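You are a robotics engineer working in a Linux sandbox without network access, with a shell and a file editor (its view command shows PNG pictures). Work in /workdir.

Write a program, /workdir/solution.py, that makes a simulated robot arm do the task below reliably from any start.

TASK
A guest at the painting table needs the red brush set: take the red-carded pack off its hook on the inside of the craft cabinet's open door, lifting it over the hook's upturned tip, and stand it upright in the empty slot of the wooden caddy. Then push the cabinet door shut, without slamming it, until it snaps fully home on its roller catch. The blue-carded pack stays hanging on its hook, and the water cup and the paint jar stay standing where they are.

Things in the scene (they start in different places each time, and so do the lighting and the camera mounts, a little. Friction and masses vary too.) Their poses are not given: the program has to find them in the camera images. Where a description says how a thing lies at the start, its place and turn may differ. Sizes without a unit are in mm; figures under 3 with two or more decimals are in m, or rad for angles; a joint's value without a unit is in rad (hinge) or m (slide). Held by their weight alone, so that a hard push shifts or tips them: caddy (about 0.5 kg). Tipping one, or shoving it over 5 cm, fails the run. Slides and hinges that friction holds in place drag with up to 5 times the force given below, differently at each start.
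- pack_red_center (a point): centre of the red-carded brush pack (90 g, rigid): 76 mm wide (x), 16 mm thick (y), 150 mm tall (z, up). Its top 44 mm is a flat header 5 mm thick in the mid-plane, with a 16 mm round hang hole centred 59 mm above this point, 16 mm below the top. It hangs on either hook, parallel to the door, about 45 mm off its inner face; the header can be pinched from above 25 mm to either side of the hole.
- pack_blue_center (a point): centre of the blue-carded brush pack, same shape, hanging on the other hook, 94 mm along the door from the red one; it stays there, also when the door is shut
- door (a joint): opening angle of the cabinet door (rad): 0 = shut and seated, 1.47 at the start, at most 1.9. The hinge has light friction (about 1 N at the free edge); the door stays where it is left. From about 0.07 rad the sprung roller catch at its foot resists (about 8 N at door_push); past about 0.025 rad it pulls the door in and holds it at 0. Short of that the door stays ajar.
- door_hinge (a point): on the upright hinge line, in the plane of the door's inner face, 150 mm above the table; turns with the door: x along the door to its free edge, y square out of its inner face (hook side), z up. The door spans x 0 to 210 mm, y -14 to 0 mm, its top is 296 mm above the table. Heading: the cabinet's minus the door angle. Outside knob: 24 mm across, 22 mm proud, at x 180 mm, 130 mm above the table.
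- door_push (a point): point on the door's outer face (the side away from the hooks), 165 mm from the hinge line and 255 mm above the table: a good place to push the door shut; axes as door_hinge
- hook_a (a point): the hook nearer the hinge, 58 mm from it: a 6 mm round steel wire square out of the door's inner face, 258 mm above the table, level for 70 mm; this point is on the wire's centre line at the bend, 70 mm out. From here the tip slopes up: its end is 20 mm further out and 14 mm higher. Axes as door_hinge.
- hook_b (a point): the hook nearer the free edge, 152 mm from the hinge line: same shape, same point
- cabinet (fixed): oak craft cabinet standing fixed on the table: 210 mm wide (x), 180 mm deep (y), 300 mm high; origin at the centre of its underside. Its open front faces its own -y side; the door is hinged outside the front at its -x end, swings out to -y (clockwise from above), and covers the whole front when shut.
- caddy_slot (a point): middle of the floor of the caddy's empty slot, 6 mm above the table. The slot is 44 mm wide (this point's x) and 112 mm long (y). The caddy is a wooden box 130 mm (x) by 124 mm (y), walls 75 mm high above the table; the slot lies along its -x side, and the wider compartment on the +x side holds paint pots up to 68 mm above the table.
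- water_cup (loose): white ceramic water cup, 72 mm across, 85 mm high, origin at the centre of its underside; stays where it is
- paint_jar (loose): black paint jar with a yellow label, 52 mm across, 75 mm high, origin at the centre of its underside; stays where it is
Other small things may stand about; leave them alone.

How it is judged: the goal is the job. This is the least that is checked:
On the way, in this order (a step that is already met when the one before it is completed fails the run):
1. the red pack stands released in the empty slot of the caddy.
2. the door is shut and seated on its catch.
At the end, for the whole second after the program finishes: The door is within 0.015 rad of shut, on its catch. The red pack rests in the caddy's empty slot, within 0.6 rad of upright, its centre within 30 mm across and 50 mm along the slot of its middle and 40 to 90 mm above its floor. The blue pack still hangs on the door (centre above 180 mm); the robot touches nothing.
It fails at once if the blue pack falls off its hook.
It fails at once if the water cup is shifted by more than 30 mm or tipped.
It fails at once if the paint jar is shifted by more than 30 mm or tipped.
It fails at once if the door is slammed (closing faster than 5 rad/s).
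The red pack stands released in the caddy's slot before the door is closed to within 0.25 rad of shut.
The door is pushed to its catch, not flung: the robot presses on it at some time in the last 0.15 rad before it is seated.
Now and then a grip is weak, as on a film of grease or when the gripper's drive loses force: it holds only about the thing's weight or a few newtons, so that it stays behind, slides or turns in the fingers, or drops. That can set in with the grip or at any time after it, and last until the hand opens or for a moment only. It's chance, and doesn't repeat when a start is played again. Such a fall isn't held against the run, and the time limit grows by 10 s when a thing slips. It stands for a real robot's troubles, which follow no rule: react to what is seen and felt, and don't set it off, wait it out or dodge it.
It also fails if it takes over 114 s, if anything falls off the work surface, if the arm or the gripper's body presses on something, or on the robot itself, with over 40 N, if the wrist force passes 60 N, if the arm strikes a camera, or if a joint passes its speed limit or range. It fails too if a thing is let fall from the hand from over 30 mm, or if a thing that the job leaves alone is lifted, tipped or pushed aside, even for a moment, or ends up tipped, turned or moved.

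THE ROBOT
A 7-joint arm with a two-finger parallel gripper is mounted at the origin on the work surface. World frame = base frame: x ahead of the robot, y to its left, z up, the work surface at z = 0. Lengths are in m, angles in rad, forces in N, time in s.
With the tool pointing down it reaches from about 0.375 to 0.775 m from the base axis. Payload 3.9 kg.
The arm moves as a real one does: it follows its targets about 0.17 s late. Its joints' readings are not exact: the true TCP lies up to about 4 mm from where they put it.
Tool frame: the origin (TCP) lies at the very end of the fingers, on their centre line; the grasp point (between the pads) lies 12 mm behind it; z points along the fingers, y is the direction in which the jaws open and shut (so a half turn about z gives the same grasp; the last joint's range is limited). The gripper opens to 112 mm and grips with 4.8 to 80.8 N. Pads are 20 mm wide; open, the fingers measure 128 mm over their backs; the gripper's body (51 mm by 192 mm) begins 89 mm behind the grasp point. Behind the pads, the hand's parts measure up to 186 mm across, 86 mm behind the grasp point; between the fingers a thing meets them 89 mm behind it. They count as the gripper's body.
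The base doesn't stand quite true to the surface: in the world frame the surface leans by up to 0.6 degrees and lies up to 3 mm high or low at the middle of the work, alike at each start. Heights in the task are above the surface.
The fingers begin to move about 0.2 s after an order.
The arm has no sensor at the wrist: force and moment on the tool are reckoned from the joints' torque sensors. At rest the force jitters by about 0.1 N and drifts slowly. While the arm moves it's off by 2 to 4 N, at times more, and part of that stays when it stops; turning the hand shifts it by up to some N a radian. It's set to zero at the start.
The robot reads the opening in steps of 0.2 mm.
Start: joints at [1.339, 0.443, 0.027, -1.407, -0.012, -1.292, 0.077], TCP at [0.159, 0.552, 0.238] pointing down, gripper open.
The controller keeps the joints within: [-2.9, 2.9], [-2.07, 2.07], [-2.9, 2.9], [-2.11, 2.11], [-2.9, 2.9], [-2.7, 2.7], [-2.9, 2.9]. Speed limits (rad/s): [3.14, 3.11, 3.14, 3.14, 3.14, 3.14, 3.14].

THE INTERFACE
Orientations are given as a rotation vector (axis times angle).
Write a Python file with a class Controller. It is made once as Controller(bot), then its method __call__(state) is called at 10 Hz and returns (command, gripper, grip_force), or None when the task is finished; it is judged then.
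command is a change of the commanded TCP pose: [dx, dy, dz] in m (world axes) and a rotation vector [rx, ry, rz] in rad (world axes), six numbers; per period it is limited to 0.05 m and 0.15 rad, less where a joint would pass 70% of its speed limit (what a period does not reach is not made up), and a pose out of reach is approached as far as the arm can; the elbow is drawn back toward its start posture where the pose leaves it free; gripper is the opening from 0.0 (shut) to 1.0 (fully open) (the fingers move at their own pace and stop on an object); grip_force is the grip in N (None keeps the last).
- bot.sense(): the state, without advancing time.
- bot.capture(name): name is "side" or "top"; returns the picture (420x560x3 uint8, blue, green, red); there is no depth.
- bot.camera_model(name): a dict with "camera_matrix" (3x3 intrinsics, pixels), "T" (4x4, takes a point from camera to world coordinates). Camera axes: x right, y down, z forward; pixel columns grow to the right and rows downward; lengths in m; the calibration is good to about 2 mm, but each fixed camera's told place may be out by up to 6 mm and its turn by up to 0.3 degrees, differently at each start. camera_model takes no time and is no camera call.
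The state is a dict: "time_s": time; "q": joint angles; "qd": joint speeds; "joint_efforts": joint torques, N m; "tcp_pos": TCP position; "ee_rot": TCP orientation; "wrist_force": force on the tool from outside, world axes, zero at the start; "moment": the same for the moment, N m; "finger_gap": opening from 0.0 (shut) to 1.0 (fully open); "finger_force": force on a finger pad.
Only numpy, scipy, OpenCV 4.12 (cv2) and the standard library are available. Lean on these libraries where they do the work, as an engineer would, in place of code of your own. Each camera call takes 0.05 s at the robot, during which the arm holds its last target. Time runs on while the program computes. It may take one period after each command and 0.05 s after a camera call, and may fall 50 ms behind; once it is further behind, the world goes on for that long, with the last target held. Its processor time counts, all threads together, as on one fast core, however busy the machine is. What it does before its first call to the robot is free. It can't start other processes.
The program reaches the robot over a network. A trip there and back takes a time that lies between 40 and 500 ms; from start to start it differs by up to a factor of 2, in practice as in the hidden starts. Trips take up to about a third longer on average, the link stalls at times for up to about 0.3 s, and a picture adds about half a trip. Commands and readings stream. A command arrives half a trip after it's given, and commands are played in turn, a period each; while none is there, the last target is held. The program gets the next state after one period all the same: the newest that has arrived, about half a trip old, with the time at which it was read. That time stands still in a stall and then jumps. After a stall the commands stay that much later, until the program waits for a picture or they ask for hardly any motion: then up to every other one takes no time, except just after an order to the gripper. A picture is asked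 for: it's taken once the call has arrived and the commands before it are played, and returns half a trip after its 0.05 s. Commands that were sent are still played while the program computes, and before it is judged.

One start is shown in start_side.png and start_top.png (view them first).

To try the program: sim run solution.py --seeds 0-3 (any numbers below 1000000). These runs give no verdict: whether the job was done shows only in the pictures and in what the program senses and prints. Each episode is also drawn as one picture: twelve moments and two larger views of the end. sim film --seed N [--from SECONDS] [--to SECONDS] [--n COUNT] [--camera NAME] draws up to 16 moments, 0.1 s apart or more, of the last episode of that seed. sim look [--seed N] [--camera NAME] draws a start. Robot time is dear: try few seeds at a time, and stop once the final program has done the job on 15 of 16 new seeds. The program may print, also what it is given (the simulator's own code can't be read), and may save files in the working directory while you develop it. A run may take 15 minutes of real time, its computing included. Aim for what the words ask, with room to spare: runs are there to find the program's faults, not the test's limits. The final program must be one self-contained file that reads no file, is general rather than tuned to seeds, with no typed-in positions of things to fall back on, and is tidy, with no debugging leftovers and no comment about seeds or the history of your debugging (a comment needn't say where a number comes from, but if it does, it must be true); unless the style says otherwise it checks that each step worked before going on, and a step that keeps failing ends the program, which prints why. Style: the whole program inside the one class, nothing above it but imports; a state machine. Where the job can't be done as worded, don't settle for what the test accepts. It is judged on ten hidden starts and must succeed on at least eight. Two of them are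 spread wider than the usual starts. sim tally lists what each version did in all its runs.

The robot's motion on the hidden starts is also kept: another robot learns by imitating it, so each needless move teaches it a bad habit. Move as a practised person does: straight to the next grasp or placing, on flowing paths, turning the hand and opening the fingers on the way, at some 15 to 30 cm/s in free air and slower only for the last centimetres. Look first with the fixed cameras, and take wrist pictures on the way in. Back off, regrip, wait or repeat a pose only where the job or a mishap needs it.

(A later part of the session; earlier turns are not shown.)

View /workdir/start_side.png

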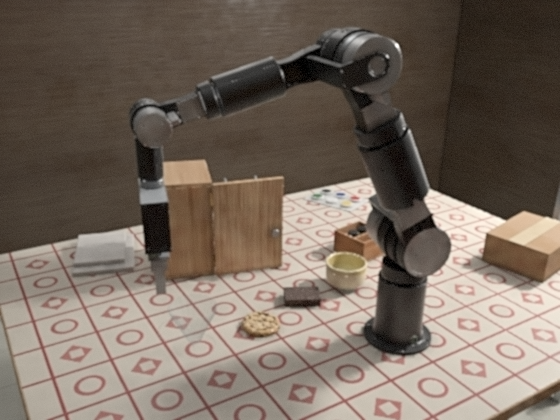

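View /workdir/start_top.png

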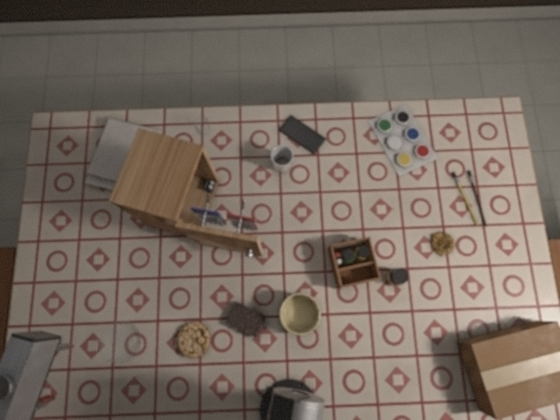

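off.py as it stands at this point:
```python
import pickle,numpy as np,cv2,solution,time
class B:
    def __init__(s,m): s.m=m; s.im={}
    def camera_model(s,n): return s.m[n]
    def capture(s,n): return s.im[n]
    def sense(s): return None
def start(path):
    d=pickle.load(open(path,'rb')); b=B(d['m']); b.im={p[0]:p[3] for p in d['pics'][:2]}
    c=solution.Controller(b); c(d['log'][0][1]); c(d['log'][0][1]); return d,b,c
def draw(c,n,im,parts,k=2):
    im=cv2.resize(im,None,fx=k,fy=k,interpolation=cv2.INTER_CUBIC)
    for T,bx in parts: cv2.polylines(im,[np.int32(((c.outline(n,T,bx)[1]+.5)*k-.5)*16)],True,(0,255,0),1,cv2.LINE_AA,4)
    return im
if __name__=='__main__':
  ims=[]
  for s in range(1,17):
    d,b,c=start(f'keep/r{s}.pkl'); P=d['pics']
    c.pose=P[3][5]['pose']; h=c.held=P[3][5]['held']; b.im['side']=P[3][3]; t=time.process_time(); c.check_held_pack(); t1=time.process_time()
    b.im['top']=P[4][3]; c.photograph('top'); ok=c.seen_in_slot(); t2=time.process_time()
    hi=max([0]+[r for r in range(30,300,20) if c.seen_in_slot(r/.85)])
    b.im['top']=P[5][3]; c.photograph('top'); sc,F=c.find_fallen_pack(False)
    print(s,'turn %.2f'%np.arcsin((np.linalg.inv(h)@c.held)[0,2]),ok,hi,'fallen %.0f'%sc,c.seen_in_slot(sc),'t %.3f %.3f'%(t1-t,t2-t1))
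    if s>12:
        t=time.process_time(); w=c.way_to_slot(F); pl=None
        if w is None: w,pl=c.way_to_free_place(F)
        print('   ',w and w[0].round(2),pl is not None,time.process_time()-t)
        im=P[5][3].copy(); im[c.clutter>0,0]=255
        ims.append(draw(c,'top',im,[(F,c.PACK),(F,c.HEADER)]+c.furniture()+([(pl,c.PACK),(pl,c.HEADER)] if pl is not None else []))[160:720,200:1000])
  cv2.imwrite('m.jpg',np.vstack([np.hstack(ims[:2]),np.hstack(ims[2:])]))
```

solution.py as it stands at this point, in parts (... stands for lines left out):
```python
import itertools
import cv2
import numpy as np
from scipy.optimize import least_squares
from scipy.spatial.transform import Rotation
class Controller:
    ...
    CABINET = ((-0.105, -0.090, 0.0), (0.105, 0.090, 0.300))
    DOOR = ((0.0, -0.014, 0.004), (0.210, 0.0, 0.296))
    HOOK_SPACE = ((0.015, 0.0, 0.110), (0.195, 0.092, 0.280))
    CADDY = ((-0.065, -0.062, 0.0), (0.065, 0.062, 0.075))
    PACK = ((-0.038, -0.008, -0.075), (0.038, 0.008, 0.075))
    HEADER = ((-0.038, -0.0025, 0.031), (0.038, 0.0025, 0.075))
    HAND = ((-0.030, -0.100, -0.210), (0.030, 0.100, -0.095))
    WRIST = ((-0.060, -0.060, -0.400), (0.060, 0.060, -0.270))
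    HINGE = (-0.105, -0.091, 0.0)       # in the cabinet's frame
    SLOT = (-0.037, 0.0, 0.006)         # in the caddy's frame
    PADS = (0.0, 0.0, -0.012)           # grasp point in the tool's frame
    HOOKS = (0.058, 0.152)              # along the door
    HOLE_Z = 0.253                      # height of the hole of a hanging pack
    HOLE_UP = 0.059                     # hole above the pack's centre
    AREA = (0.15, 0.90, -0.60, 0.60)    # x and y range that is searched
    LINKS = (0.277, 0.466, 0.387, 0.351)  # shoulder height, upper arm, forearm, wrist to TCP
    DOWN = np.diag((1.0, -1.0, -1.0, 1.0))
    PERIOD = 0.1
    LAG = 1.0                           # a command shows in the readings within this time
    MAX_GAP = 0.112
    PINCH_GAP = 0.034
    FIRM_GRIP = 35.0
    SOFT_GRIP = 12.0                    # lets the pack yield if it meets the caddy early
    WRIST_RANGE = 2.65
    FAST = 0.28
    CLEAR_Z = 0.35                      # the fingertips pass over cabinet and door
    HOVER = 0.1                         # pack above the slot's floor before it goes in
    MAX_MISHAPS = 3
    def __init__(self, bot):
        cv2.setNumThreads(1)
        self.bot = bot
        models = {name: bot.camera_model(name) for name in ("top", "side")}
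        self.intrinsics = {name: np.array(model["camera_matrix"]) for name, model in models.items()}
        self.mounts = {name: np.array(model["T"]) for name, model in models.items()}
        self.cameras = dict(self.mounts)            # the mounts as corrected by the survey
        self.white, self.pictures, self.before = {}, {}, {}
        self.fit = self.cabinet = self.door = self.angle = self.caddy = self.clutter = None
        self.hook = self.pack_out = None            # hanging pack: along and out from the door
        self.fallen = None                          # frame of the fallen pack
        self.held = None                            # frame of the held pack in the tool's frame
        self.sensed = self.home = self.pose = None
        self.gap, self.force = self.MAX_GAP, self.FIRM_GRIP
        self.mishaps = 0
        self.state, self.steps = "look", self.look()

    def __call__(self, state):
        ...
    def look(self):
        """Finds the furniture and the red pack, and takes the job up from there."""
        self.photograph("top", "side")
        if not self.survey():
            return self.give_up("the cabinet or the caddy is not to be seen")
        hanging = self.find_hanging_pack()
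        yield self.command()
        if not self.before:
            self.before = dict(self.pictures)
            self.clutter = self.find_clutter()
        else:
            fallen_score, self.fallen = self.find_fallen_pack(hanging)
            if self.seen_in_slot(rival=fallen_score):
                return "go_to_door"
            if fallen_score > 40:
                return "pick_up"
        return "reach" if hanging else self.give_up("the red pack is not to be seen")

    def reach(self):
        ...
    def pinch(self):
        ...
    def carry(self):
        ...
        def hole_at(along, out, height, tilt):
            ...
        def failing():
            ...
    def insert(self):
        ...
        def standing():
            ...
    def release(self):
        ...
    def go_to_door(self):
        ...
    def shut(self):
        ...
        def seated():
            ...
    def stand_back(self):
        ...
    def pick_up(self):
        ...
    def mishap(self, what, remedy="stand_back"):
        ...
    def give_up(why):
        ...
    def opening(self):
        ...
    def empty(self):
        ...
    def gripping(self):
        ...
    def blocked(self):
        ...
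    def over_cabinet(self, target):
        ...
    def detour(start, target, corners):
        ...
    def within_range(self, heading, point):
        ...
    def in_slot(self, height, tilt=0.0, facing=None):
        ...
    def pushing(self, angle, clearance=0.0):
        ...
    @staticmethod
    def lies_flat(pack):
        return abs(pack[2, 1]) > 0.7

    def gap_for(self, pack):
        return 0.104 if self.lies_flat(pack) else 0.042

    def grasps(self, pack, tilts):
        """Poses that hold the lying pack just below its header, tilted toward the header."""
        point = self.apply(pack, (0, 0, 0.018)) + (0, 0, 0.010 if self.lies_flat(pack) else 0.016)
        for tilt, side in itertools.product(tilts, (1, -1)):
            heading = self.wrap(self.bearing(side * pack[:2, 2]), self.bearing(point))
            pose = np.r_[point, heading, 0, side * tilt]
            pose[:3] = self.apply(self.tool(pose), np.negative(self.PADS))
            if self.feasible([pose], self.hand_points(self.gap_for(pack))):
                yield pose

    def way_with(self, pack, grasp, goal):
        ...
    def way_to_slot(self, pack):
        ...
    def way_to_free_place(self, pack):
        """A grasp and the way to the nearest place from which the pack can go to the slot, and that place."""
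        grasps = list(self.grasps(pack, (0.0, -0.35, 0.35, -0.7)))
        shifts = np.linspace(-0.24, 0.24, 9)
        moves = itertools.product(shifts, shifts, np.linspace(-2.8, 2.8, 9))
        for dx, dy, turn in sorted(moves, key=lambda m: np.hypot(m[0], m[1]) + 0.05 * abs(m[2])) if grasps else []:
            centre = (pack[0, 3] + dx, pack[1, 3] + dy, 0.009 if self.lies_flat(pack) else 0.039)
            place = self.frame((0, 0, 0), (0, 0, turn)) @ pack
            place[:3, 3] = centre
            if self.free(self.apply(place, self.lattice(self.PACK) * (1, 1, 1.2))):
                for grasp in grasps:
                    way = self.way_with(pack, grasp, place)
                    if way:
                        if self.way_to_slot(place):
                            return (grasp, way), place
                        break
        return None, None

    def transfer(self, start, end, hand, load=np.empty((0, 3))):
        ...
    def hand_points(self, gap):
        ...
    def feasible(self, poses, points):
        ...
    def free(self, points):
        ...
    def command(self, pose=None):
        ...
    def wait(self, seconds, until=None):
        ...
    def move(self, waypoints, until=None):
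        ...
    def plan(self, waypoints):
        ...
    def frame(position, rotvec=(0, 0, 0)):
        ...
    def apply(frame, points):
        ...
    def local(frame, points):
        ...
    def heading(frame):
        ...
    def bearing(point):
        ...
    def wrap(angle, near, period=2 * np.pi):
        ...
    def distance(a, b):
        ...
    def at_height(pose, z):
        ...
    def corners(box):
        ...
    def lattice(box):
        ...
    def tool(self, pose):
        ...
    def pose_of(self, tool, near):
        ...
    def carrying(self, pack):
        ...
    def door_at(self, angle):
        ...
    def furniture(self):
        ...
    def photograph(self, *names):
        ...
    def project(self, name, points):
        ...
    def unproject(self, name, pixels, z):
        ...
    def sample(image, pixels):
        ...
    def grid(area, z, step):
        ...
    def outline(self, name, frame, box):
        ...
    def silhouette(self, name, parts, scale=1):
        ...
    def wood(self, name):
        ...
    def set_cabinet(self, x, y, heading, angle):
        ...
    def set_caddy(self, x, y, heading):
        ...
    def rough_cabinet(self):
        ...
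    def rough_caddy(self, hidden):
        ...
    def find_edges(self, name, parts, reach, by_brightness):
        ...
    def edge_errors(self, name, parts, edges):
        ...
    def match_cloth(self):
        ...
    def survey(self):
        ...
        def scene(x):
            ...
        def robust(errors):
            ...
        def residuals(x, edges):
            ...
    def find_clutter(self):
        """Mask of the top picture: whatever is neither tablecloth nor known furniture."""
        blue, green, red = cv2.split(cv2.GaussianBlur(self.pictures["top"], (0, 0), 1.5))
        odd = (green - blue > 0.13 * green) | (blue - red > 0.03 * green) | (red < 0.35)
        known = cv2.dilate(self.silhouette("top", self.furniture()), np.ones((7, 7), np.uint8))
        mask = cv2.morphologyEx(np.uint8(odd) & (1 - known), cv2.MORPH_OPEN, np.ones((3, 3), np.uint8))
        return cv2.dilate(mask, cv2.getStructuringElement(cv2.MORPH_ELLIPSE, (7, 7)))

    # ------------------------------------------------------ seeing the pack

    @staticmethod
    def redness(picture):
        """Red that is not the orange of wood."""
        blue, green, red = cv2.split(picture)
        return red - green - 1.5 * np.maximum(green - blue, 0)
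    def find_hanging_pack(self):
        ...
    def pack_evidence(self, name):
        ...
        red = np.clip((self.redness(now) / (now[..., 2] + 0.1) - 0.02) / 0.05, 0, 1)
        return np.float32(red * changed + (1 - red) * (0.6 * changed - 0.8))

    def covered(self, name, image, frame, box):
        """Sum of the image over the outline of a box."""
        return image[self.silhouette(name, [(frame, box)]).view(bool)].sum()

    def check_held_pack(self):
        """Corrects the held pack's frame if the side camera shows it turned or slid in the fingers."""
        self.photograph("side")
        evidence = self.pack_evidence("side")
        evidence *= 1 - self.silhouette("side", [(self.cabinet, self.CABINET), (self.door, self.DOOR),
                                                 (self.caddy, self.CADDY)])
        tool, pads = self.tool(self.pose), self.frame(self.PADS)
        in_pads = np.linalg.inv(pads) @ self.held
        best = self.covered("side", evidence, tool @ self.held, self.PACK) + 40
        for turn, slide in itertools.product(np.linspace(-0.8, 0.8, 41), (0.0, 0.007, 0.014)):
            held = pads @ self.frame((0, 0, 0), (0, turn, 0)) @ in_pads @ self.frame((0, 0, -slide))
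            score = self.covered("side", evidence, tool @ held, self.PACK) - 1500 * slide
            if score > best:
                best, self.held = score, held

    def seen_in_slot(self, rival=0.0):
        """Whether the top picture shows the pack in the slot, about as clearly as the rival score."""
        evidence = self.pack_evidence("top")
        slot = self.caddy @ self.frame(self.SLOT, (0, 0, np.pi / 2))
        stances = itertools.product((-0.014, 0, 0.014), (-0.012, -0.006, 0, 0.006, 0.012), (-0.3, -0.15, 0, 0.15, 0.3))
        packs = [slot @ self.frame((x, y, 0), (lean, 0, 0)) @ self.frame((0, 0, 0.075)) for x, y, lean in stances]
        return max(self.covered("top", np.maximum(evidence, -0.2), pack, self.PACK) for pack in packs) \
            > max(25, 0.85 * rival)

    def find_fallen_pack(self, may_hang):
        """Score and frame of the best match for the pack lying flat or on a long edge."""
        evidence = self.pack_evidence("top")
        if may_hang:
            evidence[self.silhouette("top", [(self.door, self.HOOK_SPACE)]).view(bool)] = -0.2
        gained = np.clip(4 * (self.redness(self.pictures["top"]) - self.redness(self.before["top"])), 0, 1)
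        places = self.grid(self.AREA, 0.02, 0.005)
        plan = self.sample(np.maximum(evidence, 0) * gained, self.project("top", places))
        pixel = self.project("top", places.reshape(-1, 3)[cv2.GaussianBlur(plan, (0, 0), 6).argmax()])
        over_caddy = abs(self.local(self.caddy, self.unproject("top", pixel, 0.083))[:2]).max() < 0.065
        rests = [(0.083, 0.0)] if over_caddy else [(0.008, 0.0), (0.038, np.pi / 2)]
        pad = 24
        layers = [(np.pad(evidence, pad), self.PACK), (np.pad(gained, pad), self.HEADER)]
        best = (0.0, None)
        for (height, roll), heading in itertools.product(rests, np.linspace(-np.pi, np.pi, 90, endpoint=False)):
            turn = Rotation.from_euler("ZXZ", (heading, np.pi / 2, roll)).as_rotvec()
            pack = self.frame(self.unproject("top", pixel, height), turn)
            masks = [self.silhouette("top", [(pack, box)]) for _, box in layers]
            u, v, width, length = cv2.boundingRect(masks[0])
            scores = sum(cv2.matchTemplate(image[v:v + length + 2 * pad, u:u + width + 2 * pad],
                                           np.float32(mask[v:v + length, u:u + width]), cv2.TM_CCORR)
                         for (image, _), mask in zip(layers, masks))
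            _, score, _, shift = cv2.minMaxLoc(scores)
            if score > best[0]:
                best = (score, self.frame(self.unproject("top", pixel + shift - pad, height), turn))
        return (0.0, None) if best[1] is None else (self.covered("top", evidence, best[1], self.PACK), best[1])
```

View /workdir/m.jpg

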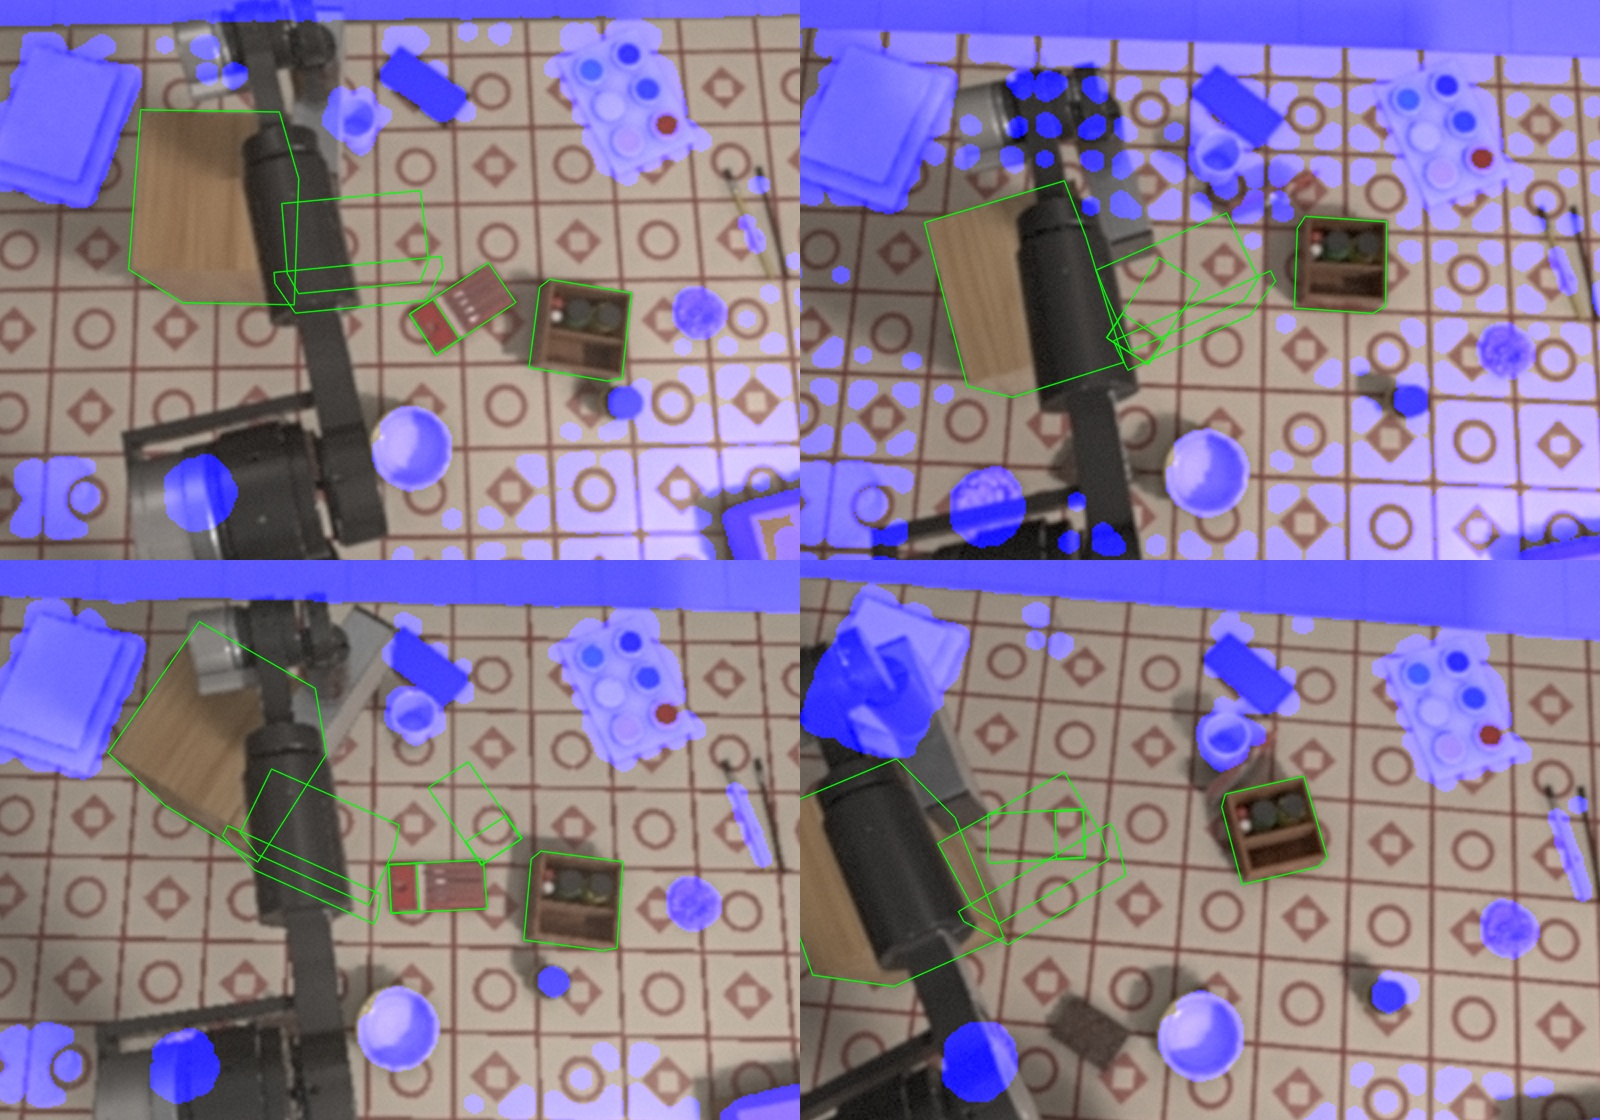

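```bash
cd /workdir; cat > ed.py <<'E'
def edit(*pairs):
    s=open('solution.py').read()
    for a,b in pairs:
        if isinstance(a,tuple):
            i=s.index(a[0]); j=s.index(a[1],i); s=s[:i]+b+s[j:]
        else:
            assert s.count(a)==1,(s.count(a),a); s=s.replace(a,b)
    open('solution.py','w').write(s)
E
python3 - <<'E'
from ed import edit
edit((("    def check_held_pack","    def seen_in_slot"),'''    def check_held_pack(self):
        """Corrects the held pack's frame if the side camera shows it turned or slid in the fingers."""
        self.photograph("side")
        evidence = self.pack_evidence("side")
        evidence *= 1 - self.silhouette("side", [(self.cabinet, self.CABINET), (self.door, self.DOOR),
                                                 (self.caddy, self.CADDY)])
        # A wall may be red where the grey arm hid it before, and the cloth has thin red lines.
        blue, _, red = cv2.split(cv2.blur(self.before["side"], (3, 3)))
        table = self.silhouette("side", [(np.eye(4), ((*self.AREA[::2], 0), (*self.AREA[1::2], 0)))])
        trusted = cv2.erode(np.uint8(red > 1.12 * blue), np.ones((5, 5), np.uint8)) | table
        seen = cv2.morphologyEx(np.uint8(evidence > 0.5) & trusted, cv2.MORPH_OPEN, np.ones((4, 4), np.uint8))
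        layers = np.dstack([seen + np.minimum(evidence + 0.2, 0), seen])

        tool, pads = self.tool(self.pose), self.frame(self.PADS)
        in_pads = np.linalg.inv(pads) @ self.held
        best, needed = self.covered("side", layers, tool @ self.held, self.PACK) + (40, 25)
        for turn, slide in itertools.product(np.linspace(-0.8, 0.8, 41), (0.0, 0.007, 0.014)):
            held = pads @ self.frame((0, 0, 0), (0, turn, 0)) @ in_pads @ self.frame((0, 0, -slide))
            score, pixels = self.covered("side", layers, tool @ held, self.PACK)
            score -= 1500 * slide + 30 * abs(turn)
            if score > best and pixels > needed:
                best, self.held = score, held

'''),
("view(bool)].sum()","view(bool)].sum(axis=0)"),
("def find_fallen_pack(self, may_hang)","def find_fallen_pack(self)"),("self.find_fallen_pack(hanging)","self.find_fallen_pack()"),
(("        if may_hang:","        gained ="),'''        doors = itertools.product((self.first_door, self.door), (self.DOOR, self.HOOK_SPACE))
        evidence *= 1 - self.silhouette("top", doors)
'''),
("            self.before = dict(self.pictures)\n","            self.before, self.first_door = dict(self.pictures), self.door\n"),
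("        self.white, self.pictures, self.before = {}, {}, {}\n","        self.white, self.pictures = {}, {}\n        self.before = self.first_door = None        # pictures and door frame at the start\n"),
(("        odd = (green","    # ------------------------------------------------------ seeing"),'''        tint = (green - blue) / (green + 0.05)
        tint -= cv2.medianBlur(np.uint8(np.clip(tint, -0.04, 0.04) * 2500 + 100), 81) / 2500 - 0.04
        odd = (tint > 0.1) | (tint < -0.025) | (red < 0.3)
        known = cv2.dilate(self.silhouette("top", self.furniture()), np.ones((7, 7), np.uint8))
        mask = cv2.morphologyEx(np.uint8(odd) & (1 - known), cv2.MORPH_OPEN, np.ones((4, 4), np.uint8))
        return cv2.dilate(mask, cv2.getStructuringElement(cv2.MORPH_ELLIPSE, (9, 9)))

'''),
(("    def grasps(","            heading = self.wrap(self.bearing(side"),'''    def grasps(self, pack, tilts, places=(0.018,)):
        """Poses that hold the lying pack at places along its length, tilted toward its header."""
        for place, tilt, side in itertools.product(places, tilts, (1, -1)):
            point = self.apply(pack, (0, 0, place)) + (0, 0, 0.010 if self.lies_flat(pack) else 0.016)
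'''),
("(0.0, -0.35, 0.35, -0.7)))","(0.0, -0.35, 0.35, -0.7), (0.0, -0.04, 0.02)))"),
("                for grasp in grasps:","                for grasp in grasps[:6]:"),
)
E
sed -i 's/find_fallen_pack(False)/find_fallen_pack()/' off.py; export OMP_NUM_THREADS=1 OPENBLAS_NUM_THREADS=1; python3 off.py
```

View /workdir/m.jpg

```text
1 turn 0.00 True 290 fallen 171 True t 0.052 0.034
2 turn 0.00 True 290 fallen -167 True t 0.049 0.033
3 turn 0.00 True 290 fallen -148 True t 0.048 0.034
4 turn 0.00 True 250 fallen 0 True t 0.051 0.038
5 turn 0.00 True 290 fallen 0 True t 0.046 0.035
6 turn 0.00 True 230 fallen 0 True t 0.047 0.032
7 turn -0.20 True 290 fallen -122 True t 0.048 0.035
8 turn 0.00 True 250 fallen 0 True t 0.054 0.036
9 turn 0.00 True 250 fallen 0 True t 0.054 0.038
10 turn 0.00 True 290 fallen 0 True t 0.055 0.035
11 turn 0.00 True 290 fallen 0 True t 0.054 0.038
12 turn 0.00 True 290 fallen 124 True t 0.053 0.035
13 turn 0.00 False 0 fallen 1062 False t 0.056 0.036
    [ 0.5  -0.17  0.01  2.13  0.    0.  ] True 0.1884548620000004
14 turn 0.00 False 0 fallen 361 False t 0.051 0.032
    [ 0.7  -0.14  0.04 -1.29  0.    0.45] False 0.005470151999999118
15 turn 0.00 False 0 fallen 1063 False t 0.053 0.033
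    [ 0.48 -0.1   0.01  1.64  0.   -0.35] True 0.3658932410000002
16 turn 0.00 False 0 fallen 248 False t 0.052 0.034
    [ 0.69 -0.08  0.04 -0.73  0.    0.  ] True 0.025989979999998525
```

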